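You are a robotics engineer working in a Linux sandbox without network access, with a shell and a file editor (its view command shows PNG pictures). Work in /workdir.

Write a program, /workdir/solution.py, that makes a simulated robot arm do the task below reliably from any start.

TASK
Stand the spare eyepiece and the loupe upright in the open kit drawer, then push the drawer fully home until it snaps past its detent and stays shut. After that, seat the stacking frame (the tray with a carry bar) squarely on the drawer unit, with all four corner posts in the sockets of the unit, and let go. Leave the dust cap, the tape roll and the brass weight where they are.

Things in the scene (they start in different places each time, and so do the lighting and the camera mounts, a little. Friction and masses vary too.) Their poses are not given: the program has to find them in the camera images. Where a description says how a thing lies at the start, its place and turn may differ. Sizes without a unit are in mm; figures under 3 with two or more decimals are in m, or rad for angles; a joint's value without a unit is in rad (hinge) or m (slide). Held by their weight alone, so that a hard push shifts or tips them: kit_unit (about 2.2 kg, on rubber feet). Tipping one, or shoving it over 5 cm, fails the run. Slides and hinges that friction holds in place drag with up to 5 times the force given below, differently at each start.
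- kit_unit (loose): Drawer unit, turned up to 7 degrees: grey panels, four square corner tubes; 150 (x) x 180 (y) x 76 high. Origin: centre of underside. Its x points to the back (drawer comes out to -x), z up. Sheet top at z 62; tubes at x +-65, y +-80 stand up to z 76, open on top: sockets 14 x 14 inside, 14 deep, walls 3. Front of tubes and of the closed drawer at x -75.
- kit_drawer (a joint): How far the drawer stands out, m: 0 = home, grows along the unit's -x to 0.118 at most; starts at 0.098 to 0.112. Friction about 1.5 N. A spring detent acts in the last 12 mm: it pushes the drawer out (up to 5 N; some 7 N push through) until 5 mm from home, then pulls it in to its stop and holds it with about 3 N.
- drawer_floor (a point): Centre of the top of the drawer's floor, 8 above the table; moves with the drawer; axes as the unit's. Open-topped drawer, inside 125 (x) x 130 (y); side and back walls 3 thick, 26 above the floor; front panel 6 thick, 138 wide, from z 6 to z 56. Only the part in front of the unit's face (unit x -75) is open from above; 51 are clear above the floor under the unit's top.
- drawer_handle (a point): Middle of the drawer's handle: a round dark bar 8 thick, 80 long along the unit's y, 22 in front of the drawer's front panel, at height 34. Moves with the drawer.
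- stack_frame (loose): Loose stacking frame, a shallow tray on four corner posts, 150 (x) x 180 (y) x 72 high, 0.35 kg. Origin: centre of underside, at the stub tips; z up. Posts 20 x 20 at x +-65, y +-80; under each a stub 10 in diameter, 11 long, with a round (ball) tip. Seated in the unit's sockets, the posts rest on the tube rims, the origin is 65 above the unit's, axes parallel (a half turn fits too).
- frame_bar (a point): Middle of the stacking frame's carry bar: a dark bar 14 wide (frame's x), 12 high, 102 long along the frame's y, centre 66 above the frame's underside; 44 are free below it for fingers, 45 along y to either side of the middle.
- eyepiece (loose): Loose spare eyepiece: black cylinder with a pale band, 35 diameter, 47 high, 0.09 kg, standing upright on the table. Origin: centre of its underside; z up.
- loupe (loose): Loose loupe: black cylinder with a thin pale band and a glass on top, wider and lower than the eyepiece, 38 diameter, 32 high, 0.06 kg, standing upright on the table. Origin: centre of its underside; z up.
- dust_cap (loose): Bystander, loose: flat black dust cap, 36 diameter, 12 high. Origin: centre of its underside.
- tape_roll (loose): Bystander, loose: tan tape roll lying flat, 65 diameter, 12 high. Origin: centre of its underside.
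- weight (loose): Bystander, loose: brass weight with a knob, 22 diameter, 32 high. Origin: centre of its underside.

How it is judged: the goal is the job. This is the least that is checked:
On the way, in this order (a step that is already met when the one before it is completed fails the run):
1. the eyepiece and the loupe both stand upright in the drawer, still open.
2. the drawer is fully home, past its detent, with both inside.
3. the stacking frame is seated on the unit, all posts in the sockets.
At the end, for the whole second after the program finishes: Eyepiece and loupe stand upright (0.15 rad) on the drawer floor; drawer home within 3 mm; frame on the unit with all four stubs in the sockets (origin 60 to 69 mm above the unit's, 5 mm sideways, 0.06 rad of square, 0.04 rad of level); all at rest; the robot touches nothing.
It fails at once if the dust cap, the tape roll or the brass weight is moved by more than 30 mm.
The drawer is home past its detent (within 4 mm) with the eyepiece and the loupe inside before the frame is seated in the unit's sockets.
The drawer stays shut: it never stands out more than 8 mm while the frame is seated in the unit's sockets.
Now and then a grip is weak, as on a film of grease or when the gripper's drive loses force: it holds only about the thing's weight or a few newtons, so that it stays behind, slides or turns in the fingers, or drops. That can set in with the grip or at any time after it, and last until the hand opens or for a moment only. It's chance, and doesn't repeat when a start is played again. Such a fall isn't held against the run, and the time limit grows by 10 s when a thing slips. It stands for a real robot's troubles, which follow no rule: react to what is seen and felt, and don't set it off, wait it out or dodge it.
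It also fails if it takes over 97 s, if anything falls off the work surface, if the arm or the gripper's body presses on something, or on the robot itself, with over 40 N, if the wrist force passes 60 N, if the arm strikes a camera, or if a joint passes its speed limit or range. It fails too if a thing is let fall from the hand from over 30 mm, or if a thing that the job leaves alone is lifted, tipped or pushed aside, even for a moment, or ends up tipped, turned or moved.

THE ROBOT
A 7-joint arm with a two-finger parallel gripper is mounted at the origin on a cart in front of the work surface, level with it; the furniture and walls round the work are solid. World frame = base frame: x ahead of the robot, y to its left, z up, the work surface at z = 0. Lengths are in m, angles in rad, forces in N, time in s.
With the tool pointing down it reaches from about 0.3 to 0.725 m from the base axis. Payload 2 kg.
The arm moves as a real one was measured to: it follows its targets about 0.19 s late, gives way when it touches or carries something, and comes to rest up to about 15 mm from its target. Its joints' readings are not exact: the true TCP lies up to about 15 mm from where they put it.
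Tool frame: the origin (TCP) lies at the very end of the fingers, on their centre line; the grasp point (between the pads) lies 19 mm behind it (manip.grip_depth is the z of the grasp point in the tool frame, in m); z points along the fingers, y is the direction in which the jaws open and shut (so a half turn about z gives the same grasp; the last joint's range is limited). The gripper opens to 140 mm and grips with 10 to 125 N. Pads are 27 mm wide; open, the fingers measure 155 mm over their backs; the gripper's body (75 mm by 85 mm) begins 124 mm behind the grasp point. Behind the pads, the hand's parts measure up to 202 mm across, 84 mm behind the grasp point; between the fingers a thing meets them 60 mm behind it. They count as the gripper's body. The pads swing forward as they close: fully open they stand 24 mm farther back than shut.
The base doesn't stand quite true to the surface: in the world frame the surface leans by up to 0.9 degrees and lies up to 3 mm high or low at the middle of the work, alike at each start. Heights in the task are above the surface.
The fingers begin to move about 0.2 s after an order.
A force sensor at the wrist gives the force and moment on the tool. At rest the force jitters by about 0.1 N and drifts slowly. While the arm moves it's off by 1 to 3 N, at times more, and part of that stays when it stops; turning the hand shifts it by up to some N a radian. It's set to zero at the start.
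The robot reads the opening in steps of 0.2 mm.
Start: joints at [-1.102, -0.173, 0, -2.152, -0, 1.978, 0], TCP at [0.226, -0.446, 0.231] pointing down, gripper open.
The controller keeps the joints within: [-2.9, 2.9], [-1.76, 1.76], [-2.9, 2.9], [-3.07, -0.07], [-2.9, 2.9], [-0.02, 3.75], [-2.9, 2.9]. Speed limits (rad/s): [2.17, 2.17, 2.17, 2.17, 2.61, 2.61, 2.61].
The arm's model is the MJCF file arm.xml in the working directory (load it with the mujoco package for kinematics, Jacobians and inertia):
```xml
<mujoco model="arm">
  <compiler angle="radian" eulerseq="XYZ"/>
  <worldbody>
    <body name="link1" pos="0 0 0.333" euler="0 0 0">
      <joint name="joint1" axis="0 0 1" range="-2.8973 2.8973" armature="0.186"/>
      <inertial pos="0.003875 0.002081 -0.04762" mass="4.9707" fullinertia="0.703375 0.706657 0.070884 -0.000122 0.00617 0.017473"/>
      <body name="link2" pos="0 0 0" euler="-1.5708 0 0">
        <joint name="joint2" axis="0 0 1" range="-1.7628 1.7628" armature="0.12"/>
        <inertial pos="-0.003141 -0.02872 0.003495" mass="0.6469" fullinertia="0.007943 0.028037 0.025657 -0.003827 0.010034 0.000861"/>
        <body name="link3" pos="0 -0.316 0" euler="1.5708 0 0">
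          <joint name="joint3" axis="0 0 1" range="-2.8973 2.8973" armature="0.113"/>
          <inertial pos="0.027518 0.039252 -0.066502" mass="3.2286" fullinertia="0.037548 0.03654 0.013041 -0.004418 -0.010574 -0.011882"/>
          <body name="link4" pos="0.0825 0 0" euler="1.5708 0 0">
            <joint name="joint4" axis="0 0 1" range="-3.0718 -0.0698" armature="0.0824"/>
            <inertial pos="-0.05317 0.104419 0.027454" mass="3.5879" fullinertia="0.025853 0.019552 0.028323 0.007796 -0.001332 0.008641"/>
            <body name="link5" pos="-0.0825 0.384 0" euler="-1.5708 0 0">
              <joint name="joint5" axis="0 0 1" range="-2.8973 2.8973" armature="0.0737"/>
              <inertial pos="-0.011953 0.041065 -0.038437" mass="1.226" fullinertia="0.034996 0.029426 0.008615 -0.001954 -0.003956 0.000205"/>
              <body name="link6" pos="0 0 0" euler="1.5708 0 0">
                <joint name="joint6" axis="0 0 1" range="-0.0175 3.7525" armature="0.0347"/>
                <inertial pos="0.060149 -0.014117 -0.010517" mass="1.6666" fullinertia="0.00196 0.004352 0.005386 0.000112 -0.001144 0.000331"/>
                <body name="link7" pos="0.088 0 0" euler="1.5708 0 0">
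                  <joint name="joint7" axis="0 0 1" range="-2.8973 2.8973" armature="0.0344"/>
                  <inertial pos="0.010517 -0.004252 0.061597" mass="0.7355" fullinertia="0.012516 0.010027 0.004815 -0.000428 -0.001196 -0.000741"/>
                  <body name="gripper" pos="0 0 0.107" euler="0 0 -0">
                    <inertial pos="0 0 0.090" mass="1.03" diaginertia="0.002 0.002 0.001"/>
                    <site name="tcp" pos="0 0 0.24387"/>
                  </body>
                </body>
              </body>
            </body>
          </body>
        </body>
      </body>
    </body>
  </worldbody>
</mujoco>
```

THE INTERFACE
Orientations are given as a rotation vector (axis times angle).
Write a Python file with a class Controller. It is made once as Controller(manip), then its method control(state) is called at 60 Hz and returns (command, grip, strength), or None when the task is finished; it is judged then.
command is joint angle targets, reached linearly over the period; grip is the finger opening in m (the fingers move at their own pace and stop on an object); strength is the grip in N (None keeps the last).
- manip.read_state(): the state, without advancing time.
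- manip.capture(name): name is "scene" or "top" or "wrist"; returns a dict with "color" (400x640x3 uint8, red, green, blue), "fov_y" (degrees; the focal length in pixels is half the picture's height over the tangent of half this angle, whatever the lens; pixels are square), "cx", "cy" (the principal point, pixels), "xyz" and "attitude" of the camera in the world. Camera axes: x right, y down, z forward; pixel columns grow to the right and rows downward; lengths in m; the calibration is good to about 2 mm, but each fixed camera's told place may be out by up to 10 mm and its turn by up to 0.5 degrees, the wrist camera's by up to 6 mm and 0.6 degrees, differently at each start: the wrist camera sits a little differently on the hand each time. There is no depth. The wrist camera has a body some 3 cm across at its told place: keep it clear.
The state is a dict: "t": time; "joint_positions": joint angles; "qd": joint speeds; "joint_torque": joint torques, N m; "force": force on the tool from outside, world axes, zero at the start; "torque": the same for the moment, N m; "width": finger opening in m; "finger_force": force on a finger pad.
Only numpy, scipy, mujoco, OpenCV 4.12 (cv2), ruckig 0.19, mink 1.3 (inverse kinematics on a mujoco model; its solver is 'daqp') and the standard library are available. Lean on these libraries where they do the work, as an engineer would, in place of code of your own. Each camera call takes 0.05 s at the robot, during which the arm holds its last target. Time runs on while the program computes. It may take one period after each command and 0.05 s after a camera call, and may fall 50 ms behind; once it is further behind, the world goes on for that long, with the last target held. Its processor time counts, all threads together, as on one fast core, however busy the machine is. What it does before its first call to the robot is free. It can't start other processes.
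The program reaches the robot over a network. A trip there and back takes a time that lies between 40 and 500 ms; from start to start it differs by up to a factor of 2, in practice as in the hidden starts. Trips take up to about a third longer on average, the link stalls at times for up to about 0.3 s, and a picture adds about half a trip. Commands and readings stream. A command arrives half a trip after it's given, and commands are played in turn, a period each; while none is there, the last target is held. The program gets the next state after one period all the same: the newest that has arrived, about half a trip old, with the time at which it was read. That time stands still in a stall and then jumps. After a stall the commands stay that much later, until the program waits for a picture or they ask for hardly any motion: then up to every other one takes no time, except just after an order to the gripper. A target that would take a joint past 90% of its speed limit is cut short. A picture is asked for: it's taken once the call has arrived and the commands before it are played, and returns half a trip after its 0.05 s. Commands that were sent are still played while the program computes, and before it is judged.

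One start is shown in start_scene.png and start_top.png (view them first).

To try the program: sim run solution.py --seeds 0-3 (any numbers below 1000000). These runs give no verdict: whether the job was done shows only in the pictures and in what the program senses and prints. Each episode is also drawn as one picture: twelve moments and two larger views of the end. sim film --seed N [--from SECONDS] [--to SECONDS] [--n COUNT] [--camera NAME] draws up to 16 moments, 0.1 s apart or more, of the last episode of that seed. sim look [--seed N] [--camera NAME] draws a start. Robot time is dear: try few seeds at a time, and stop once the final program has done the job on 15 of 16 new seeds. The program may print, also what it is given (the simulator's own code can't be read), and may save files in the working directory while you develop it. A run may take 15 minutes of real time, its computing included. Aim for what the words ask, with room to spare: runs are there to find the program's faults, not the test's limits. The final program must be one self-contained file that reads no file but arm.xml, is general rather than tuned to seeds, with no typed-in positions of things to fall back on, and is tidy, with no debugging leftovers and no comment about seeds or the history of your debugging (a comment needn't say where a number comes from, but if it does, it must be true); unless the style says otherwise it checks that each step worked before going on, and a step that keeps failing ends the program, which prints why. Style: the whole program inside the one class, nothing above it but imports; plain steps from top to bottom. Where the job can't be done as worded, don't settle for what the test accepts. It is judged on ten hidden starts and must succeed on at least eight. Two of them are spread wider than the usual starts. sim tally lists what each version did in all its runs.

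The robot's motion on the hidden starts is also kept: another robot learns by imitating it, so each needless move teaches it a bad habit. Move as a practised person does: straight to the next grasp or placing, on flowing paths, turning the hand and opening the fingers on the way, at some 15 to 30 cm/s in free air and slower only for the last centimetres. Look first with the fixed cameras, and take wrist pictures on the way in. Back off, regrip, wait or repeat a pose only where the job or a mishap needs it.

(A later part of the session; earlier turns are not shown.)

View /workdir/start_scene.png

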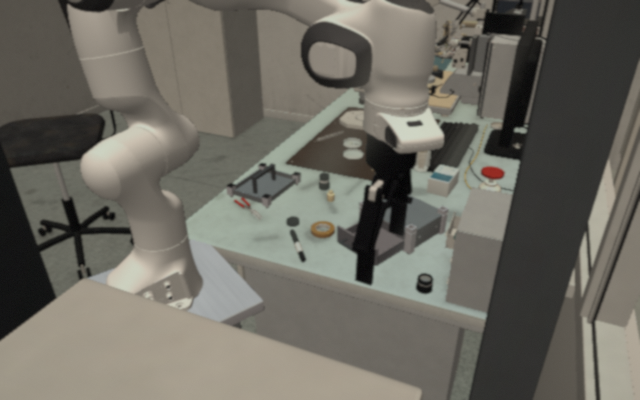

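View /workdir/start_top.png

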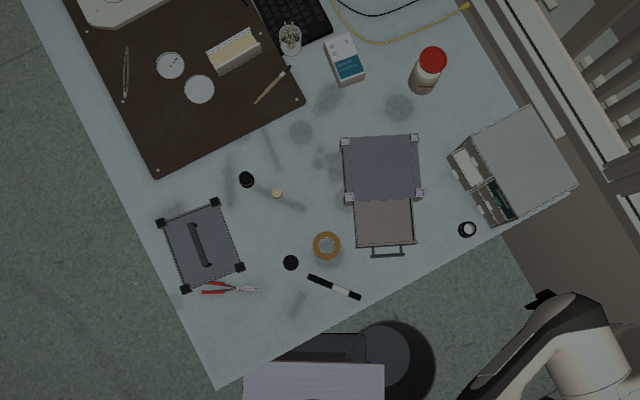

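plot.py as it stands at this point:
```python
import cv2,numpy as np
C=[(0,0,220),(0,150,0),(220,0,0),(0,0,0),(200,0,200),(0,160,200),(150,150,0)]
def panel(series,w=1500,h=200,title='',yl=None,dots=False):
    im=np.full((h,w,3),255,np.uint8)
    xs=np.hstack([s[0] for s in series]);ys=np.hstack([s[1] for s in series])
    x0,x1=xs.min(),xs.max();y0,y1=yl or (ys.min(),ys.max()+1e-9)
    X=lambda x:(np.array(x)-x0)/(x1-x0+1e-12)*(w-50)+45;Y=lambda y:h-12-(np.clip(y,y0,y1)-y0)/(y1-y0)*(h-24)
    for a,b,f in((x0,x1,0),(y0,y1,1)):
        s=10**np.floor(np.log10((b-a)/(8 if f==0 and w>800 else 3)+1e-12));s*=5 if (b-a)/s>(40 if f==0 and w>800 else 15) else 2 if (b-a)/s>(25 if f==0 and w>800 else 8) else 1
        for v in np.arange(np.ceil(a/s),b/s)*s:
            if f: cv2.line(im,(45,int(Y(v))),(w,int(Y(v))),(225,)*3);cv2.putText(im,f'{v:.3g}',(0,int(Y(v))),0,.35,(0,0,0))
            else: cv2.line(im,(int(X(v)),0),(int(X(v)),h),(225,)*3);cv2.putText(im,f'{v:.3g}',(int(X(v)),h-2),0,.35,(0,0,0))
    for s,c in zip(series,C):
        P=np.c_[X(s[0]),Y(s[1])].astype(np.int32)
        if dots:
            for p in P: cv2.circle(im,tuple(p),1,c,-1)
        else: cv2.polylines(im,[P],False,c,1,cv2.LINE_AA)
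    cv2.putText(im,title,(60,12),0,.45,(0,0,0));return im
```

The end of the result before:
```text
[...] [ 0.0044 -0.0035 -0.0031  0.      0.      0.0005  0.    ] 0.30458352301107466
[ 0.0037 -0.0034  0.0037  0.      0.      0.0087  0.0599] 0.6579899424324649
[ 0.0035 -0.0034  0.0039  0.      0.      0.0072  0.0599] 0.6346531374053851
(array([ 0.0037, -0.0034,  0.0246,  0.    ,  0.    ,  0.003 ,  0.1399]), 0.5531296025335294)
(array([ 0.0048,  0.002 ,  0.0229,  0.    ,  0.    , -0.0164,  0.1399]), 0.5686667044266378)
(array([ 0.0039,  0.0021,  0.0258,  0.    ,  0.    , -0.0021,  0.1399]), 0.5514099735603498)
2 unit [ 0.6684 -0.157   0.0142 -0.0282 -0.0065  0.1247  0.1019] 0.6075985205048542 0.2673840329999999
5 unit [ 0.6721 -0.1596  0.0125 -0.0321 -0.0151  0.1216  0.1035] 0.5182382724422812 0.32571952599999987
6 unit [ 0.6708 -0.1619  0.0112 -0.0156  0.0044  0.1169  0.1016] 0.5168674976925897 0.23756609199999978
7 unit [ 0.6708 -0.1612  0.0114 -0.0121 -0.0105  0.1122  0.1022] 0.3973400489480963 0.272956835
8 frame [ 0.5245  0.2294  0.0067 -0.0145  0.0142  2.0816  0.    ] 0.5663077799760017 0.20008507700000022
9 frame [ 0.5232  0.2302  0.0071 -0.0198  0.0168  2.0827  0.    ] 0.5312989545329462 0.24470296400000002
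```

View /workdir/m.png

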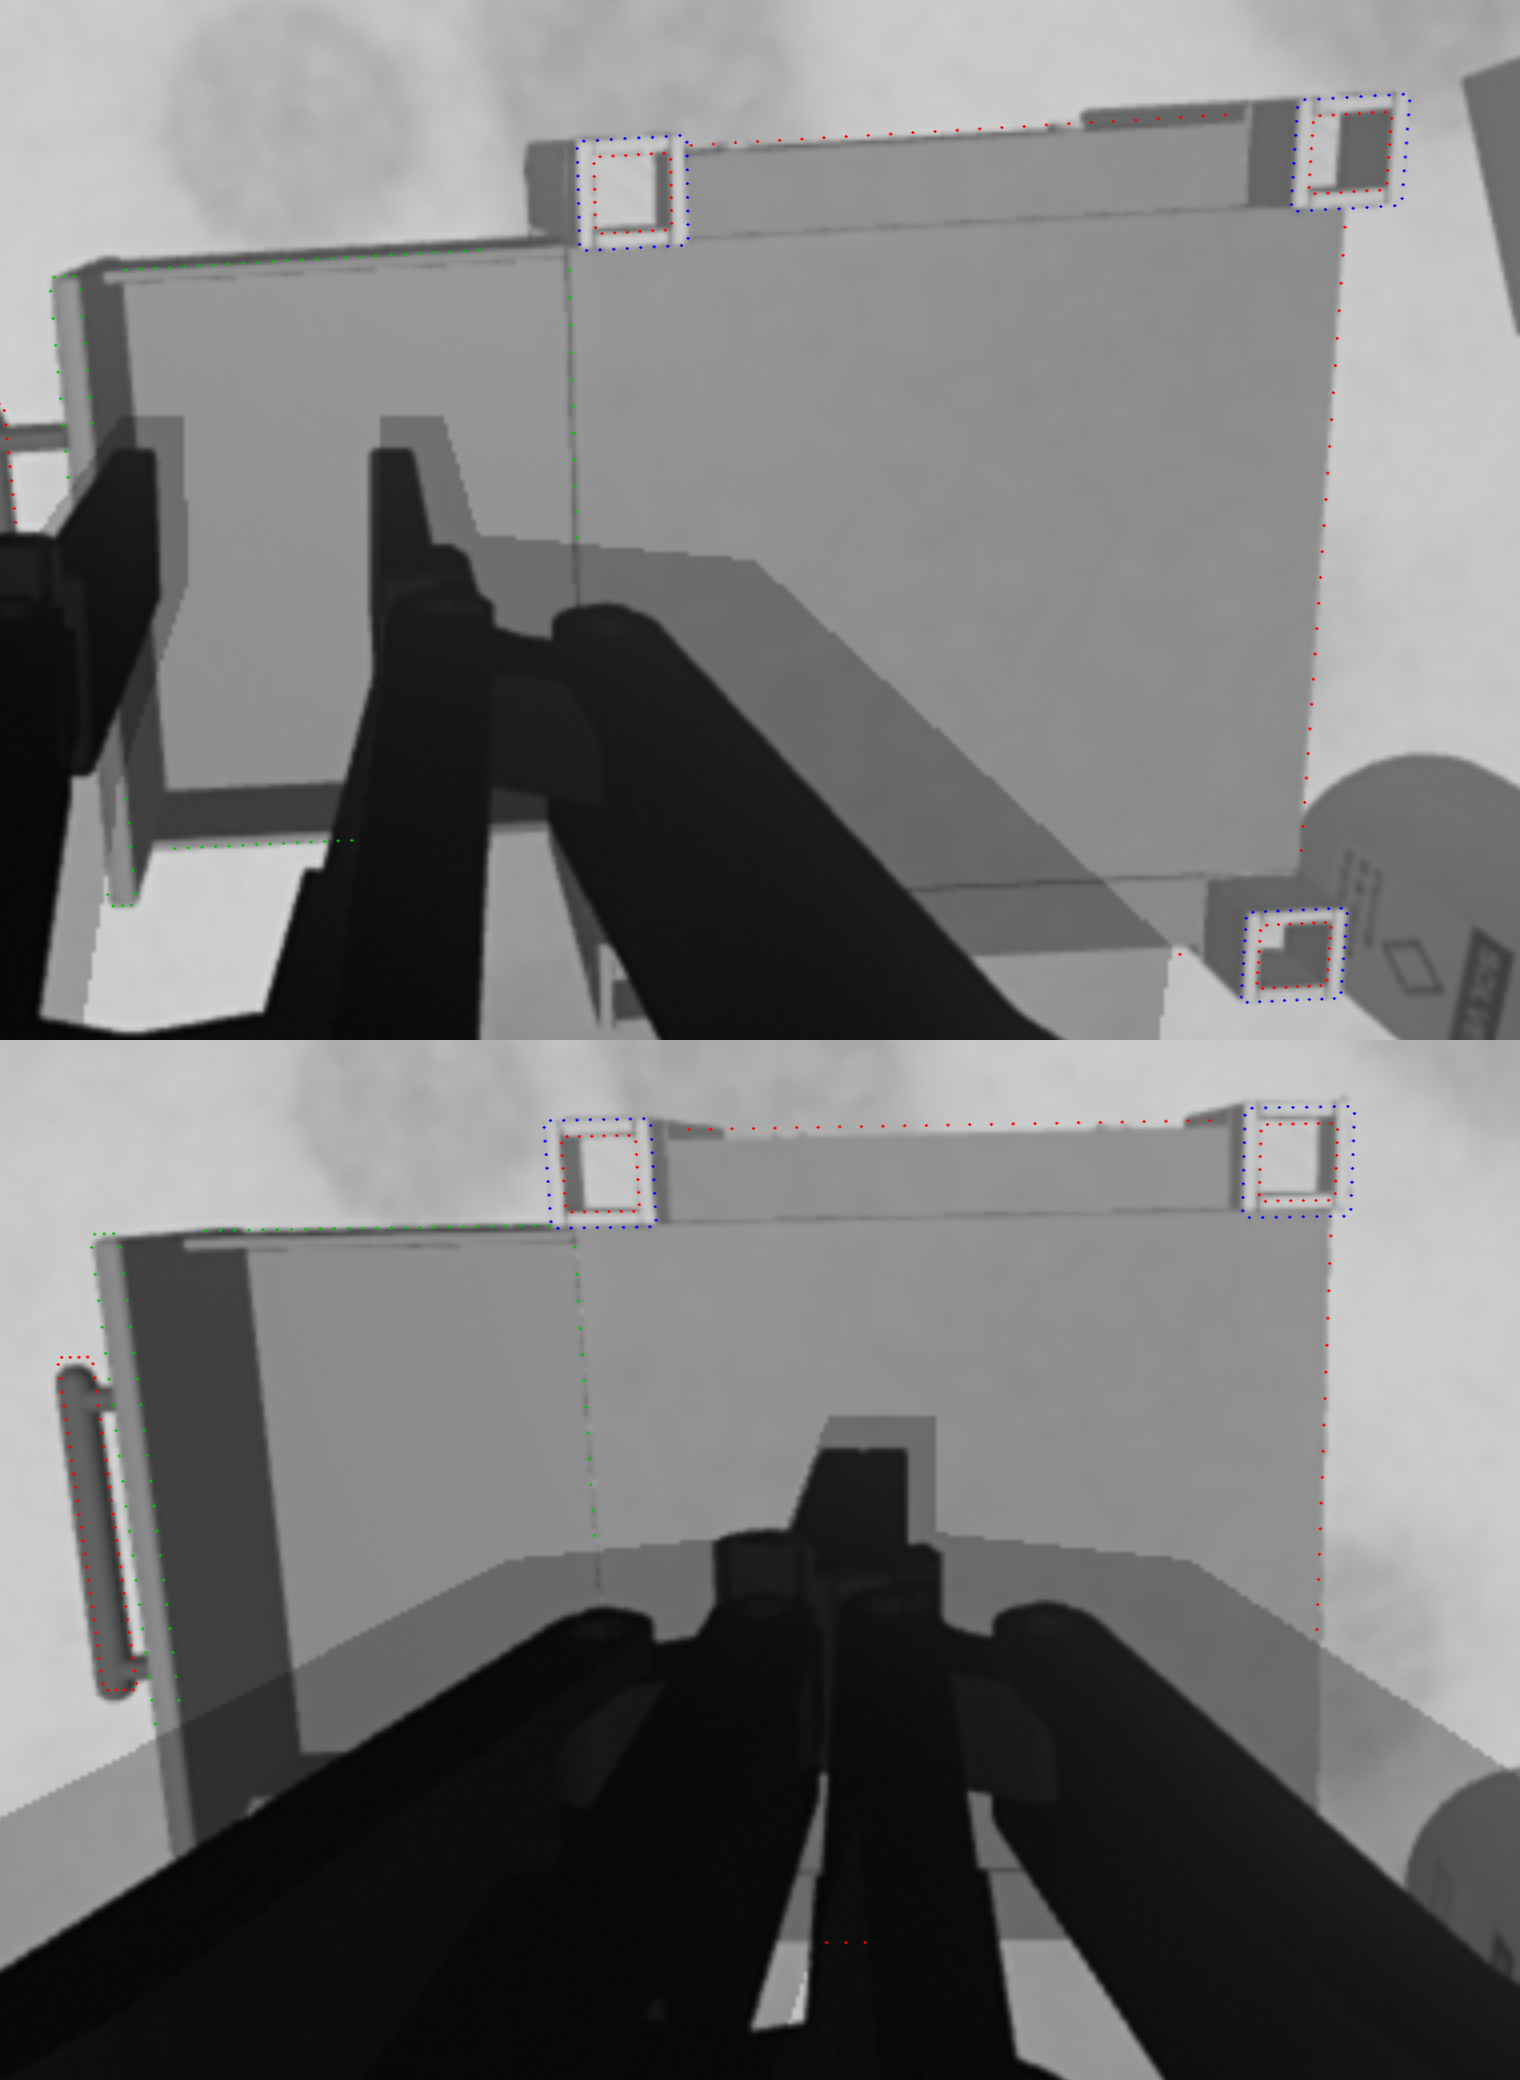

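```bash
cd /workdir; cat > solution.py <<'E'
from collections import deque
from itertools import product
from types import SimpleNamespace

import cv2
import mink
import mujoco
import numpy as np
import ruckig
from scipy.spatial.transform import Rotation


class Controller:
    """Stows two optics in the kit drawer, shuts it and seats the stacking frame on the unit.

    A hand pose is (x, y, z, yaw, lean); a thing's pose is (x, y, z, roll, pitch, yaw, slide), where
    slide is how far the drawer stands out. The steps are generators that yield once per period.
    """

    RATE = 60
    FAST, BRISK, SLOW = 0.27, 0.16, 0.05
    HAND_DOWN = np.diag([1.0, -1.0, -1.0])

    # The arm behaves as joint and flange springs with dampers, plus dry friction and a load bias.
    JOINT_SPRING, FLANGE_SPRING = np.diag([40, 30, 50, 25, 35, 25, 10]), np.diag([400] * 3 + [15] * 3)
    JOINT_DAMPER, FLANGE_DAMPER = np.diag([4, 6, 5, 5, 3, 2, 1]), np.diag([37] * 3 + [2] * 3)
    FRICTION = np.array([0.72, 0.9, 0.55, 0.78, 0.4, 0.55, 0.37])
    BIAS = np.array([0.1, -1.1, 0, 0.78, 0, 0.09, 0])

    # Round things as (height, radius) rings.
    ROUND = {"eyepiece": [(0, 0.0175), (0.018, 0.0175), (0.047, 0.0155)],
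             "loupe": [(0, 0.019), (0.018, 0.019), (0.032, 0.0175)],
             "dust cap": [(0, 0.018), (0.012, 0.018)]}
    D = dict(post=.043, rim=.030, rx=.068, ry=.083, back=.075, side=.087)

    def __init__(self, manip):
        cv2.setNumThreads(1)
        self.manip = manip
        self.model = mujoco.MjModel.from_xml_path("arm.xml")
        self.data = mujoco.MjData(self.model)
        self.arm = mink.Configuration(self.model)
        self.reach_task = mink.FrameTask("tcp", "site", position_cost=1.0, orientation_cost=1.0)
        self.elbow_task = mink.PostureTask(self.model, cost=[0, 0, 0.05, 0, 0, 0, 0])
        self.elbow_task.set_target(np.zeros(7))
        self.limits = [mink.ConfigurationLimit(self.model, min_distance_from_limits=0.05)]

        self.state = manip.read_state()
        self.arm.update(self.state["joint_positions"])
        tcp, rot = self.hand()
        self.goal = np.r_[tcp, np.arctan2(rot[1, 0], rot[0, 0]), 0]
        self.opening, self.strength = self.state["width"], 60
        self.planned = deque([self.arm.q] * self.RATE, maxlen=self.RATE)
        self.lag = 10.0
        self.drag, self.trim, self.load = np.zeros(7), np.zeros(7), np.zeros(3)
        self.touching = False
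        self.mount_error = np.zeros(3)
        self.things = {}
        self.steps = self.job()

    def control(self, state):
        self.state = state
        try:
            next(self.steps)
        except StopIteration:
            return None
        except RuntimeError as why:
            print(f"Stopped: {why}.")
            return None
        return self.joint_command(), self.opening, self.strength

    # ---------------------------------------------------------------- the job

    def job(self):
        self.survey()
        self.calibrate_wrist_camera()
        right, left = sorted(("eyepiece", "loupe"), key=lambda name: self.things[name][1])
        for name, side in ((right, -1), (left, 1)):
            yield from self.stow(name, side)
        yield from self.shut_drawer()
        yield from self.stack_frame()
        print("Done: optics stowed, drawer shut, frame seated.")

    def survey(self):
        """Find everything in the top picture."""
        view = self.view(self.manip.capture("top"))
        middle = np.array([0.52, 0, 0, 0, 0, 0, 0])
        flat = np.array([0.02, 0.02, 0, 0, 0, 0.1, 0])
        opened = np.array([0, 0, 0, 0, 0, 0, 0.105])
        for name, guess, yaws, spread in (("unit", middle + opened, np.arange(-0.24, 0.25, 0.06), flat + opened / 10),
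                                          ("frame", middle, np.arange(0, np.pi, 0.09), flat)):
            self.things[name], score = self.locate(view, name, guess, 0.45, spread, yaws, count=6)
            if score < 0.3:
                raise RuntimeError(f"the {name} is not in the top picture")

        discs = []
        for guess in self.search(view, "dust cap", middle, 0.45, count=6):
            fits = {name: self.fit(view, name, guess, [0.02, 0.02, 0, 0, 0, 0, 0]) for name in self.ROUND}
            if max(score for _, score in fits.values()) > 0.55:
                discs.append(fits)
        if len(discs) < 2:
            raise RuntimeError("the optics are not in the top picture")
        discs.sort(key=lambda fits: self.glassiness(view, fits["loupe"][0]))
        self.things["loupe"] = discs.pop()["loupe"][0]
        discs.sort(key=lambda fits: fits["dust cap"][1] - fits["eyepiece"][1])
        self.things["eyepiece"] = discs[0]["eyepiece"][0]
        self.discs = discs
        self.top = view

    def calibrate_wrist_camera(self):
        """The fingertips show how far the wrist camera sits from its told place."""
        view = self.view(self.manip.capture("wrist"))
        tcp, rot = self.hand()
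        upright = rot @ self.HAND_DOWN
        view.xyz, view.rot = (view.xyz - tcp) @ upright, upright.T @ view.rot
        self.mount = view.xyz, view.rot
        width = self.state["width"]
        expected = np.array([0, 0, self.swing(width), 0, 0, 0, width])
        pads, score = self.locate(view, "pads", expected, 0.012, [0.005, 0.005, 0.005, 0, 0, 0.01, 0], heights=(-0.004, 0, 0.004))
        if score > 0.3:
            self.mount_error = (pads - expected)[:3]

    def stow(self, name, side):
        for _ in range(4):
            yield from self.pick_optic(name)
            if (yield from self.place_optic(name, side)):
                return
        raise RuntimeError(f"the {name} could not be stood in the drawer")

    def pick_optic(self, name):
        thing = self.things[name]
        yaw = self.grasp_yaw(thing)
        self.opening = 0.09
        yield from self.move((self.pose(thing[:3] + [0, 0, 0.14], yaw), self.FAST))
        thing, score = self.locate(self.look(), name, thing, 0.05, [0.02, 0.02, 0.006, 0, 0, 0, 0])
        if score < 0.45:
            raise RuntimeError(f"the {name} is not where it was seen")
        self.note_shift(name, thing)
        self.opening = 0.066
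        grip = self.pose(thing[:3] + [0, 0, 0.010], yaw)
        yield from self.move((self.above(grip, 0.07), self.BRISK), (grip, 0.12))
        yield from self.close_hand()
        self.grip_height = self.hand()[0][2] - thing[2]

    def place_optic(self, name, side):
        yaw = self.nearest_yaw(self.things["unit"][5] + np.pi / 2, self.things["unit"])
        over = self.pose(self.slot(side) + [0, 0, 0.085], yaw)
        lifted = self.goal.copy()
        lifted[2] = over[2]
        yield from self.move((lifted, self.FAST), (over, self.FAST))
        if self.state["width"] < 0.02:
            raise RuntimeError(f"lost the {name}")
        self.find_unit(self.look())
        down = self.pose(self.slot(side) + [0, 0, self.grip_height - 0.002], yaw)
        yield from self.move((self.above(down, 0.055), self.BRISK), (self.above(down, 0.012), self.BRISK), (down, self.SLOW))
        yield from self.open_hand(0.058)
        yield from self.move((self.above(down, 0.095), self.FAST))
        view = self.look()
        self.find_unit(view)
        thing, score = self.locate(view, name, np.r_[self.slot(side), 0, 0, 0, 0], 0.02, [0.02, 0.02, 0.002, 0, 0, 0, 0])
        print(name, 'placed', score, thing[:3] - self.slot(side))
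        self.things[name] = thing
        return score > 0.3

    def slot(self, side):
        """A standing place on the drawer floor, in the middle of the part that is open from above."""
        unit = self.things["unit"]
        return self.place(unit, np.array([-0.072 - unit[6] / 2, 0.031 * side, 0.008]))[0]

    def shut_drawer(self):
        for _ in range(3):
            unit = self.things["unit"]
            yaw = self.nearest_yaw(unit[5] + np.pi / 2, unit)

            def at_handle(slide, height=0.020):
                return self.pose(self.place(unit, np.array([-0.1085 - slide, 0, height]))[0], yaw)

            self.opening = 0
            start = at_handle(unit[6] + 0.016)
            yield from self.move((at_handle(unit[6] + 0.016, 0.09), self.FAST), (start, self.BRISK))
            yield from self.push(at_handle(0.018), at_handle(-0.04), at_handle(0)[:3], self.turn(unit)[:, 0])
            yield from self.move((at_handle(0.015), self.BRISK), (at_handle(0.015, 0.13), self.FAST))
            self.things["unit"][6] = 0
            self.find_unit(self.look())
            print('drawer', self.things["unit"])
            if self.things["unit"][6] < 0.003:
                return
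        raise RuntimeError("the drawer does not stay shut")

    def push(self, near, beyond, home, axis):
        """Push briskly up to the detent, then slowly until the drawer stands firm at home."""
        rest = self.state["force"].copy()
        self.touching = True
        for _ in self.move((near, 0.11), (beyond, 0.03)):
            force = (rest - self.state["force"]) @ axis
            to_go = (home - self.hand()[0]) @ axis
            self.load += 0.1 * (axis * np.clip(0.7 * force, 0, 9) - self.load)
            if force > 17 or (to_go < 0.003 and force > 12):
                break
            yield
        self.load[:] = 0
        self.touching = False

    def stack_frame(self):
        for _ in range(4):
            yield from self.pick_frame()
            if (yield from self.seat_frame()):
                return
        raise RuntimeError("the frame could not be seated")

    def pick_frame(self):
        frame = self.things["frame"]
        yaw = (frame[5] + np.pi) % np.pi - np.pi / 2
        self.opening = 0.07
        yield from self.move((self.pose(frame[:3] + [0, 0, 0.15], yaw), self.FAST))
        frame, score = self.locate(self.look(), "frame", frame, 0.04, [0.02, 0.02, 0.01, 0.015, 0.015, 0.05, 0],
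                                   yaws=(-0.02, 0.02), heights=(-0.008, 0, 0.008))
        if score < 0.3:
            raise RuntimeError("the frame is not where it was seen")
        self.things["frame"] = frame
        self.opening = 0.05
        grip = self.pose(self.place(frame, np.array([0, 0, 0.047]))[0], self.nearest_yaw(frame[5] + np.pi / 2, frame))
        yield from self.move((self.above(grip, 0.05), self.BRISK), (grip, 0.12))
        self.strength = 100
        yield from self.close_hand()
        self.grip_height = self.hand()[0][2] - frame[2]

    def seat_frame(self):
        unit = self.things["unit"]
        yaw = unit[5] + np.pi / 2
        over = self.pose(self.place(unit, np.array([0, 0.04, 0.076 + 0.025 + self.grip_height]))[0], yaw)
        lifted = self.goal.copy()
        lifted[2] = over[2]
        self.load[2] = 3.4
        yield from self.move((lifted, self.FAST), (over, self.FAST))
        if self.state["width"] < 0.008:
            raise RuntimeError("lost the frame")
        view = self.look()
        hand = view.hand
        guess = np.r_[hand[:3] - [0, 0, self.grip_height], 0, 0, hand[3] - np.pi / 2, 0]
        frame, score = self.locate(view, "frame", guess, 0.01, [0.005, 0.005, 0.005, 0.02, 0.02, 0.02, 0])
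        print('held', frame - guess, score)
        self.mask(view, self.place(frame, np.array(list(product((-0.077, 0.077), (-0.092, 0.092), (0.011, 0.043))))))
        self.find_unit(view)
        unit = self.things["unit"]
        turn = unit[5] - frame[5]
        seated = self.pose(self.place(unit, np.array([0, 0, 0.065]))[0] + Rotation.from_euler("z", turn).apply(hand[:3] - frame[:3]), hand[3] + turn)
        yield from self.move((self.above(seated, 0.019), 0.1))
        yield from self.settle(0.001, 0.7)
        self.touching = True
        self.load[2] = 0
        yield from self.move((self.above(seated, -0.004), self.SLOW))
        yield from self.wait(0.3)
        print('seat', self.hand()[0] - seated[:3], self.state["force"])
        yield from self.open_hand(0.05)
        self.touching = False
        yield from self.move((self.above(seated, 0.07), self.BRISK))
        frame, score = self.locate(self.look(), "frame", unit + [0, 0, 0.065, 0, 0, 0, 0], 0.02, [0.01, 0.01, 0.01, 0.02, 0.02, 0.05, 0], heights=(0, .011))
        print('final', frame - unit, score)
        return True

    # ---------------------------------------------------------------- planning

    @staticmethod
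    def pose(point, yaw, lean=0.0):
        return np.r_[point, yaw, lean]

    @staticmethod
    def above(pose, height):
        return pose + [0, 0, height, 0, 0]

    @staticmethod
    def in_range(yaw, place):
        return abs(np.arctan2(place[1], place[0]) - yaw) < 2.65

    def nearest_yaw(self, yaw, place):
        """Of the half turns of yaw that the last joint can reach, the one nearest the hand's."""
        turns = [y for y in yaw + np.pi * np.arange(-3, 4) if self.in_range(y, place)]
        return min(turns, key=lambda y: abs(y - self.goal[3]))

    def grasp_yaw(self, thing):
        """The turn of the hand that keeps it clearest of whatever stands round the thing."""
        view = self.top
        clutter = np.hypot(cv2.Sobel(view.grey, cv2.CV_32F, 1, 0), cv2.Sobel(view.grey, cv2.CV_32F, 0, 1)) > 0.5
        clutter = cv2.dilate(clutter.astype(np.float32), np.ones((3, 3)))
        fingers = np.array([(x, s * y, 0.03) for x in np.arange(-0.02, 0.021, 0.005) for y in np.arange(0.032, 0.056, 0.004) for s in (-1, 1)])
        knuckles = np.array([(x, s * y, 0.1) for x in np.arange(-0.03, 0.031, 0.01) for y in np.arange(0.05, 0.1, 0.005) for s in (-1, 1)])
        easy = self.nearest_yaw(self.things["unit"][5] + np.pi / 2, thing)

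        def cost(yaw):
            pose = np.r_[self.seen_from_top(thing), 0, 0, yaw, 0]
            near, far = (self.sample(clutter, self.project(view, self.place(pose, part))[None]).mean() for part in (fingers, knuckles))
            return 3 * near + far + 0.1 * abs(yaw - easy)

        return min((yaw for yaw in easy + np.arange(-1.5, 1.6, 0.15) if self.in_range(yaw, thing)), key=cost)

    def seen_from_top(self, thing):
        return thing[:3] - getattr(self, 'shift', 0)

    def note_shift(self, name, pose):
        """The top camera's error is much the same for all things: correct them by the first one seen close up."""
        if not hasattr(self, 'shift'):
            self.shift = pose[:3] - self.things[name][:3]
            for thing in self.things.values():
                thing[:3] += self.shift
        self.things[name] = pose

    # ---------------------------------------------------------------- motion

    def move(self, *legs):
        """Run through (pose, speed) legs; each begins as the last one slows, which rounds the corners."""
        origin, last, parts, begin, end = self.goal.copy(), self.goal.copy(), [], 0.0, 0.0
        for pose, speed in legs:
            span, last = pose - last, pose
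            length = max(np.linalg.norm(span[:3]), np.abs(span[3:]).max() * speed / 1.4, 1e-5)
            request, profile = ruckig.InputParameter(1), ruckig.Trajectory(1)
            request.target_position = [length]
            request.max_velocity, request.max_acceleration, request.max_jerk = [speed], [0.9], [6.0]
            ruckig.Ruckig(1).calculate(request, profile)
            if parts:
                begin = end - min(0.33, profile.duration / 2, (end - begin) / 2)
            end = begin + profile.duration
            parts.append((begin, profile, span / length))
        for t in np.arange(1, np.ceil(end * self.RATE) + 1) / self.RATE:
            self.goal = origin + sum(way * profile.at_time(np.clip(t - t0, 0, profile.duration))[0][0] for t0, profile, way in parts)
            yield

    def wait(self, seconds):
        for _ in range(round(seconds * self.RATE)):
            yield

    def settle(self, tolerance, patience):
        for _ in self.wait(patience):
            if np.linalg.norm(self.hand()[0][:2] - self.goal[:2]) < tolerance:
                return
            yield

    def close_hand(self):
        self.opening, before = 0, self.state["width"]
        widths = deque(maxlen=6)
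        for _ in self.wait(2.0):
            widths.append(self.state["width"])
            if widths[0] < before - 0.005 and np.ptp(widths) < 0.0005 and self.state["finger_force"] > 0:
                return
            yield

    def open_hand(self, opening):
        self.opening, before = opening, self.state["width"]
        for _ in self.wait(2.0):
            if self.state["width"] > before + 0.004:
                return
            yield

    def hand(self):
        """Position and rotation of the TCP by the joint readings."""
        self.data.qpos[:] = self.state["joint_positions"]
        mujoco.mj_kinematics(self.model, self.data)
        return self.data.site("tcp").xpos.copy(), self.data.site("tcp").xmat.reshape(3, 3).copy()

    def joint_command(self):
        """Joint targets that lead the plan by just the stretch the arm's springs need to follow it."""
        rot = Rotation.from_euler("ZY", self.goal[3:]).as_matrix() @ self.HAND_DOWN
        self.reach_task.set_target(mink.SE3.from_rotation_and_translation(mink.SO3.from_matrix(rot), self.goal[:3]))
        for _ in range(2):
            step = mink.solve_ik(self.arm, [self.reach_task, self.elbow_task], 1.0, "daqp", 1e-6, limits=self.limits)
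            self.arm.integrate_inplace(step, 1.0)
        q, past = self.arm.q, self.planned
        past.append(q)
        speed = (q - past[-2]) * self.RATE
        acceleration = np.clip((q - 2 * past[-2] + past[-3]) * self.RATE ** 2, -6, 6)

        # The readings belong to an earlier part of the plan; how much earlier is tracked as the arm moves.
        back = int(self.lag)
        stride = past[-back] - past[-back - 1]
        error = past[-back] - (self.lag - back) * stride - self.state["joint_positions"]
        behind = error @ stride / (stride @ stride + 1e-6)
        self.lag = np.clip(self.lag + 0.15 * behind, 2, self.RATE - 2)
        error -= behind * stride

        flange, tip, inertia = np.zeros((6, 7)), np.zeros((3, 7)), np.zeros(7)
        mujoco.mj_jacBody(self.model, self.arm.data, flange[:3], flange[3:], self.model.body("gripper").id)
        mujoco.mj_jacSite(self.model, self.arm.data, tip, None, self.model.site("tcp").id)
        mujoco.mj_crb(self.model, self.arm.data)
        mujoco.mj_mulM(self.model, self.arm.data, inertia, acceleration)
        spring = self.JOINT_SPRING + flange.T @ self.FLANGE_SPRING @ flange
        damper = self.JOINT_DAMPER + flange.T @ self.FLANGE_DAMPER @ flange

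        wanted = self.FRICTION * np.clip(speed / 0.01 + np.clip(error / 0.0015, -1, 1) * (not self.touching), -1, 1)
        self.drag += 0.3 * (wanted + tip.T @ self.load - self.drag)
        if not self.touching:
            self.trim = np.clip(self.trim + spring @ np.clip(error, -0.01, 0.01) * 1.2 / self.RATE, -0.6, 0.6)
        torque = inertia + damper @ speed + self.drag + self.BIAS + self.trim
        return np.clip(q + np.linalg.solve(spring, torque), *self.model.jnt_range.T)

    # ---------------------------------------------------------------- vision

    @staticmethod
    def view(shot):
        grey = cv2.cvtColor(shot["color"], cv2.COLOR_RGB2GRAY).astype(np.float32)
        grey = cv2.GaussianBlur(grey / np.float32(np.percentile(grey[::4, ::4], 85)), (0, 0), 0.6)
        return SimpleNamespace(
            grey=grey, clear=np.ones_like(grey), xyz=np.array(shot["xyz"]),
            rot=Rotation.from_rotvec(shot["attitude"]).as_matrix(), centre=np.array([shot["cx"], shot["cy"]]),
            focal=grey.shape[0] / 2 / np.tan(np.radians(shot["fov_y"] / 2)))

    def look(self):
        """A wrist picture, with the hand's pose at that moment and the fingers masked out."""
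        view = self.view(self.manip.capture("wrist"))
        self.state = self.manip.read_state()
        self.planned.extend([self.arm.q] * self.RATE)
        upright = view.rot @ self.mount[1].T
        tcp = view.xyz - upright @ self.mount[0]
        view.hand = self.pose(tcp, np.arctan2(upright[1, 0], upright[0, 0]))
        view.xyz = view.xyz - upright @ self.mount_error
        half = self.state["width"] / 2
        pad = list(product((-0.015, 0.015), (half - 0.001, half + 0.009), (-0.001, 0.07)))
        links = [(x, y, z) for x in (-0.019, 0.02) for y, z in ((half, 0.066), (half + 0.04, 0.08), (0, 0.17), (0.065, 0.15))]
        for part, side in product((pad, links), (-1, 1)):
            self.mask(view, tcp + (np.array(part) * [1, side, 1] + [0, 0, self.swing(2 * half)]) @ upright.T)
        return view

    @staticmethod
    def swing(width):
        """How far the fingertips stand behind the TCP."""
        return 0.024 * (width / 0.14) ** 2.4

    def mask(self, view, points):
        cv2.fillConvexPoly(view.clear, cv2.convexHull(self.project(view, points).astype(np.int32)), 0)

    def find_unit(self, view):
        unit = self.things["unit"]
        unit, score = self.locate(view, "unit", unit, 0.025, [0.02, 0.02, 0.01, 0.015, 0.015, 0.05, 0.005],
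                                  yaws=(-0.015, 0.015), heights=(-0.008, 0, 0.008))
        print('unit', unit, score)
        if score < 0.25:
            raise RuntimeError("the drawer unit is not where it was seen")
        self.things["unit"] = unit

    def glassiness(self, view, pose):
        """How much brighter the middle of a round thing's top is than its rim."""
        ring = self.ring(0.032, 0.015)
        rim, middle = (self.sample(view.grey, self.project(view, self.place(pose, ring * [k, k, 1]))[None]).mean() for k in (1, 0.3))
        return middle - rim

    @staticmethod
    def project(view, points):
        local = (points - view.xyz) @ view.rot
        return view.centre + view.focal * local[..., :2] / local[..., 2:]

    @staticmethod
    def back_project(view, pixel, height):
        ray = view.rot @ np.r_[(pixel - view.centre) / view.focal, 1]
        return view.xyz + ray * (height - view.xyz[2]) / ray[2]

    @staticmethod
    def sample(image, pixels):
        return cv2.remap(image, pixels.astype(np.float32), None, cv2.INTER_LINEAR)

    @staticmethod
    def turn(pose):
        return Rotation.from_euler("xyz", pose[3:6]).as_matrix()

    def place(self, pose, points, slides=0):
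        """A thing's own points in the world; those marked as sliding move with the drawer."""
        return (points - np.outer(slides, [pose[6], 0, 0])) @ self.turn(pose).T + pose[:3]

    @staticmethod
    def ring(height, radius):
        angles = np.linspace(0, 2 * np.pi, 24, endpoint=False)
        return np.c_[radius * np.cos(angles), radius * np.sin(angles), np.full(24, height)]

    @staticmethod
    def rectangle(x, y, half_x, half_y, z, shade, slides=0):
        corners = [(x + i * half_x, y + j * half_y, z) for i, j in ((1, -1), (1, 1), (-1, 1), (-1, -1))]
        return [(*corners[k - 1], *corners[k], shade, slides) for k in range(4)]

    def outline(self, view, pose, points):
        pixels = self.project(view, self.place(pose, points)).astype(np.float32)
        hull = cv2.convexHull(pixels, clockwise=True, returnPoints=False).ravel()
        return [(*points[hull[k - 1]], *points[hull[k]], 1, 0) for k in range(len(hull))]

    def edges(self, view, name, pose):
        """Rows of (start, end, shade, slides); shade is 1 if darker on the left, -1 if lighter, 0 if either."""
        D = self.D
        corners = list(product((-0.065, 0.065), (-0.08, 0.08)))
        if name == "unit":
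            rows = [(-0.075, 0.068, 0.062, -0.075, -0.068, 0.062, 0, 0), (D['back'], -0.068, 0.062, D['back'], 0.068, 0.062, 1, 0)]
            rows += [(s * 0.053, s * D['side'], 0.062, -s * 0.053, s * D['side'], 0.062, 1, 0) for s in (-1, 1)]
            for x, y in corners:
                rows += self.rectangle(x, y, 0.01, 0.01, 0.076, -1) + self.rectangle(x, y, 0.007, 0.007, 0.076, 1)
            panel = self.rectangle(-0.072, 0, 0.003, 0.069, 0.056, 0, 1)
            return rows + (panel if pose[6] > 0.02 else []) + self.rectangle(-0.097, 0, 0.004, 0.04, 0.034, 1, 1)[1::2]
        if name == "frame":
            rows = self.rectangle(0, 0, 0.007, 0.051, 0.072, 1)
            for x, y in corners:
                rows += self.rectangle(x, y, 0.01, 0.01, D['post'], 1)
            for s in (-1, 1):
                rows += [(s * D['rx'], -s * 0.068, D['rim'], s * D['rx'], s * 0.068, D['rim'], 1, 0),
                         (s * 0.053, s * D['ry'], D['rim'], -s * 0.053, s * D['ry'], D['rim'], 1, 0)]
            return rows
        if name == "pads":
            pad = np.array(list(product((-0.0135, 0.0135), (pose[6] / 2, pose[6] / 2 + 0.0075), (0, 0.045))))
            return [row for s in (-1, 1) for row in self.outline(view, pose, pad * [1, s, 1]) if min(row[2], row[5]) == 0]
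        return self.outline(view, pose, np.vstack([self.ring(*ring) for ring in self.ROUND[name]]))

    def trace(self, view, name, pose):
        """Points along a thing's visible edges, with their pixels and the edges' normals in the picture."""
        rows = np.array(self.edges(view, name, pose))
        spans = rows[:, 3:6] - rows[:, :3]
        lengths = np.linalg.norm(spans, axis=1)
        spacing = 2.5 * np.linalg.norm(view.xyz - pose[:3]) / view.focal
        counts = np.minimum(np.ceil(lengths / spacing), 25).astype(int)
        k = np.repeat(np.arange(len(rows)), counts)
        points = rows[k, :3] + spans[k] * np.hstack([(np.arange(n) + 0.5) / n for n in counts])[:, None]
        shade, slides = rows[k, 6], rows[k, 7]
        pixels = self.project(view, self.place(pose, points, slides))
        along = self.project(view, self.place(pose, points + 0.01 * spans[k], slides)) - pixels
        normals = along[:, ::-1] * [-1, 1] / np.linalg.norm(along, axis=1, keepdims=True)
        seen = self.sample(view.clear, pixels[None])[0] > 0.99
        return points[seen], slides[seen], shade[seen], pixels[seen], normals[seen]

    def search(self, view, name, guess, radius, yaws=(0,), heights=(0,), count=4):
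        """The poses within radius of the guess whose edges best match the picture's, roughly."""
        pixels = self.trace(view, name, guess)[3]
        if len(pixels) < 10:
            return []
        scale = 1 / np.clip(round(np.ptp(pixels, axis=0).max() / 45), 1, 3)
        gx, gy = (cv2.Sobel(view.grey, cv2.CV_32F, *order, scale=1 / 8) * view.clear for order in ((1, 0), (0, 1)))
        size = cv2.magnitude(gx, gy) + 1e-6
        weak = 1 / (size + 0.04)
        field = cv2.merge([gx * weak, gy * weak, (gx * gx - gy * gy) * weak / size, 2 * gx * gy * weak / size])
        field = cv2.GaussianBlur(cv2.resize(field, None, fx=scale, fy=scale, interpolation=cv2.INTER_AREA), (0, 0), 0.7)
        r = int(radius * view.focal * scale / np.linalg.norm(guess[:3] - view.xyz))
        hits = []
        for yaw, height in product(yaws, heights):
            pose = guess + [0, 0, height, 0, 0, yaw, 0]
            points, _, shade, pixels, normals = self.trace(view, name, pose)
            if len(pixels) < 10:
                continue
            cells = ((pixels + 0.5) * scale).astype(int)
            low, high = cells.min(0), cells.max(0) + 1
            nx, ny = normals.T
            template = np.zeros((*(high - low)[::-1], 4), np.float32)
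            np.add.at(template, tuple((cells - low).T[::-1]),
                      np.c_[shade * nx, shade * ny, (shade == 0) * (nx * nx - ny * ny), (shade == 0) * 2 * nx * ny])
            window = cv2.warpAffine(field, np.c_[np.eye(2), r - low], tuple(high - low + 2 * r), flags=cv2.INTER_NEAREST)
            match = cv2.matchTemplate(window, template, cv2.TM_CCORR) / len(cells)
            v, u = np.nonzero(match == cv2.dilate(match, np.ones((5, 5))))
            middle, level = pixels.mean(0), pose[2] + points[:, 2].mean()
            for k in np.argsort(-match[v, u])[:count]:
                moved = middle + np.array([u[k] - r, v[k] - r]) / scale
                shift = self.back_project(view, moved, level) - self.back_project(view, middle, level)
                hits.append((match[v[k], u[k]], pose + np.r_[shift, 0, 0, 0, 0]))
        return [pose for _, pose in sorted(hits, key=lambda hit: -hit[0])[:count]]

    def fit(self, view, name, guess, spread):
        """Pull a thing's edges onto the picture's; spread is how far each part of the pose may be out.

        Returns the pose and a score from 0 to 1 for how well the edges then agree.
        """
        pose, spread = guess.copy(), np.array(spread, float)
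        free = np.flatnonzero(spread)
        for reach in (5, 3, 2, 1.5):
            points, slides, shade, pixels, normals = self.trace(view, name, pose)
            if len(points) < 10:
                return pose, 0.0
            offsets = np.arange(-reach - 0.5, reach + 0.51, 0.25)
            profile = self.sample(view.grey, pixels[:, None] + offsets[:, None] * normals[:, None])
            slope, offsets = profile[:, 4:] - profile[:, :-4], offsets[2:-2]
            slope = np.where(shade[:, None] == 0, abs(slope), slope * shade[:, None]).clip(1e-6)
            peaks = (slope >= np.roll(slope, 1, 1)) & (slope >= np.roll(slope, -1, 1)) & (abs(offsets) < reach)
            merit = peaks * slope / (slope + 0.04) * np.exp(-0.5 * (offsets / reach) ** 2)
            crest = np.exp(-0.5 * ((offsets - offsets[merit.argmax(1), None]) / 0.6) ** 2) * slope ** 2
            gaps, weight = crest @ offsets / crest.sum(1), merit.max(1)
            nudged = [self.project(view, self.place(pose + nudge, points, slides)) for nudge in 1e-5 * np.eye(7)[free]]
            jacobian = ((np.array(nudged) - pixels) * normals).sum(2).T / 1e-5
            step = np.zeros(len(free))
            for tolerance in (reach, reach / 2, reach / 3):
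                weighted = jacobian.T * weight / (1 + ((gaps - jacobian @ step) / tolerance) ** 2) ** 2
                step = np.linalg.solve(weighted @ jacobian + np.diag(spread[free] ** -2),
                                       weighted @ gaps + (guess - pose)[free] / spread[free] ** 2)
            pose[free] += step
        return pose, np.mean(weight * np.exp(-0.5 * ((gaps - jacobian @ step) / 0.6) ** 2))

    def locate(self, view, name, guess, radius, spread, yaws=(0,), heights=(0,), count=4):
        fits = [self.fit(view, name, pose, spread) for pose in self.search(view, name, guess, radius, yaws, heights, count)]
        return max(fits, key=lambda fit: fit[1], default=(guess, 0.0))
E
cat > armsim.py <<'E'
import mujoco,numpy as np,cv2,time,sys
from plot import *
from solution import Controller
np.set_printoptions(precision=1,suppress=True,linewidth=200)
def run(seed,plot=False):
    rng=np.random.default_rng(seed)
    m=mujoco.MjModel.from_xml_path('arm.xml');m.opt.gravity[:]=0;m.opt.timestep=1/480;m.opt.noslip_iterations=5
    m.dof_frictionloss[:]=np.array([.8,1.,.65,.85,.6,.58,.39])*rng.uniform(.9,1.15,7);m.dof_solimp[:,:2]=.999
    bias=Controller.BIAS+rng.normal(0,.15,7)*[1,1.5,1,1,.3,.3,.2]
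    d=mujoco.MjData(m);d.qpos[:]=[-1.102,-.173,0,-2.152,0,1.978,0];mujoco.mj_forward(m,d)
    class M:
        def read_state(s):return dict(joint_positions=d.qpos.copy(),width=.14)
    c=Controller(M());marks=[]
    def job():
        P=c.pose;Y=-1.5
        def mk(n):marks.append((len(log),n))
        yield from c.move((P([.45,-.25,.14],Y),.27));yield from c.wait(.3)
        yield from c.move((P([.465,-.27,.08],Y),.16),(P([.465,-.27,.01],Y),.12));mk('grasp');yield from c.wait(.6)
        yield from c.move((P([.465,-.27,.1],Y),.27),(P([.55,-.15,.1],Y),.27));yield from c.wait(.3)
        yield from c.move((P([.555,-.147,.07],Y),.16),(P([.555,-.147,.03],Y),.16),(P([.555,-.147,.018],Y),.05));mk('place');yield from c.wait(.4)
        yield from c.move((P([.555,-.147,.15],Y),.27),(P([.5,.25,.15],.3),.27));yield from c.wait(.3)
        yield from c.move((P([.51,.24,.1],.3),.16),(P([.51,.24,.05],.3),.12));mk('frame');yield from c.wait(.6)
        yield from c.move((P([.51,.24,.15],.3),.27),(P([.67,-.11,.15],1.6),.27));yield from c.wait(.3)
        yield from c.move((P([.673,-.15,.131],1.61),.1));mk('hover');yield from c.wait(.3);mk('hover2')
        c.touching=True
        yield from c.move((P([.673,-.15,.115],1.61),.05));mk('seat');yield from c.wait(.5)
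    c.steps=job();log=[];nd=rng.integers(4,9);ns=rng.integers(2,6)
    cmds=[d.qpos.copy()]*nd;sts=[d.qpos.copy()]*ns;prev=d.qpos.copy();J=np.zeros((6,7));cpu=0
    while True:
        t=time.process_time();r=c.control(dict(joint_positions=sts.pop(0),width=.1));cpu+=time.process_time()-t
        if r is None:break
        cmds.append(r[0]);q=cmds.pop(0)
        for k in range(8):
            mujoco.mj_jacBody(m,d,J[:3],J[3:],8)
            d.qfrc_applied[:]=(c.JOINT_SPRING+J.T@c.FLANGE_SPRING@J)@(prev+(q-prev)*(k+1)/8-d.qpos)-(c.JOINT_DAMPER+J.T@c.FLANGE_DAMPER@J)@d.qvel-bias
            mujoco.mj_step(m,d)
        log.append((c.goal[:3].copy(),d.site_xpos[0].copy(),c.lag,np.abs(q-prev).max()*60));prev=q;sts.append(d.qpos+rng.normal(0,2e-5,7))
    G=np.array([l[0] for l in log]);X=np.array([l[1] for l in log]);E=(X[nd:]-G[:-nd])*1000
    print(seed,nd+ns,*[f'{n}{E[i]}' for i,n in marks],round(max(l[3] for l in log),2),round(cpu/len(log)*1000,1))
    if plot:
        t=np.arange(len(E))/60
        cv2.imwrite('m.png',np.vstack([panel([(t,E[:,k]) for k in range(3)],h=350),panel([(t,np.linalg.norm(np.diff(X,axis=0),axis=1)[nd-1:]*60),(t,np.linalg.norm(np.diff(G,axis=0),axis=1)[:len(t)]*60)]),panel([(t,np.array([l[2] for l in log])[:len(t)])])]))
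for s in range(8):run(s,s==0)
E
python armsim.py
```

View /workdir/m.png

```text
0 11 grasp[-0.3  0.5 -0.2] place[-0.4 -0.3  1.3] frame[-0.6 -0.3  0.7] hover[-1.3 -0.4 -0.1] hover2[-0.8 -0.3 -0. ] seat[-1.  -0.3 -0.2] 6.87 0.3
1 7 grasp[ 0.4 -0.3  0.1] place[ 0.  -0.6  0.9] frame[ 0.5 -0.4  0.6] hover[-0.6 -0.3 -0.1] hover2[-0.5 -0.3 -0. ] seat[ 0.7 -0.5  0.3] 6.87 0.3
2 11 grasp[-0.5  0.2 -0.4] place[-0.3  0.2  0.8] frame[-0.3 -0.5  0.4] hover[-1.  -0.5 -0.1] hover2[-0.6 -0.1 -0.1] seat[-0.7 -0.1 -0.2] 6.87 0.3
3 8 grasp[-0.1 -0.3 -0.3] place[-0.  -0.   0.6] frame[ 0.3 -0.7  0.3] hover[-0.6 -0.5 -0.2] hover2[-0.6 -0.5 -0.2] seat[ 0.1 -0.7  0. ] 6.87 0.3
4 13 grasp[-0.3  0.7 -0.2] place[-0.3 -0.6  0.7] frame[-0.5  0.1  0.1] hover[-0.6 -0.8 -0.3] hover2[-0.4 -0.8 -0.1] seat[-0.6 -0.8 -0.3] 6.87 0.3
5 9 grasp[-0.2  0.3 -0.1] place[-0.3 -0.3  0.5] frame[-0.2 -0.1  0.1] hover[-0.6 -0.6 -0.2] hover2[-0.5 -0.6 -0.1] seat[-0.3 -0.6 -0.2] 6.87 0.3
6 11 grasp[-0.1  0.2 -0.1] place[-0.4 -0.3  1. ] frame[-0.1 -0.3  0.5] hover[-0.9 -0.5 -0.1] hover2[-0.7 -0.4 -0.1] seat[-0.3 -0.5 -0.1] 6.87 0.3
7 10 grasp[-0.3  0.2 -0.3] place[-0.4 -0.   1.2] frame[-0.3 -0.2  0.7] hover[-1.2 -0.2 -0. ] hover2[-0.8 -0.3  0.1] seat[-0.6 -0.3 -0.1] 6.87 0.3
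```

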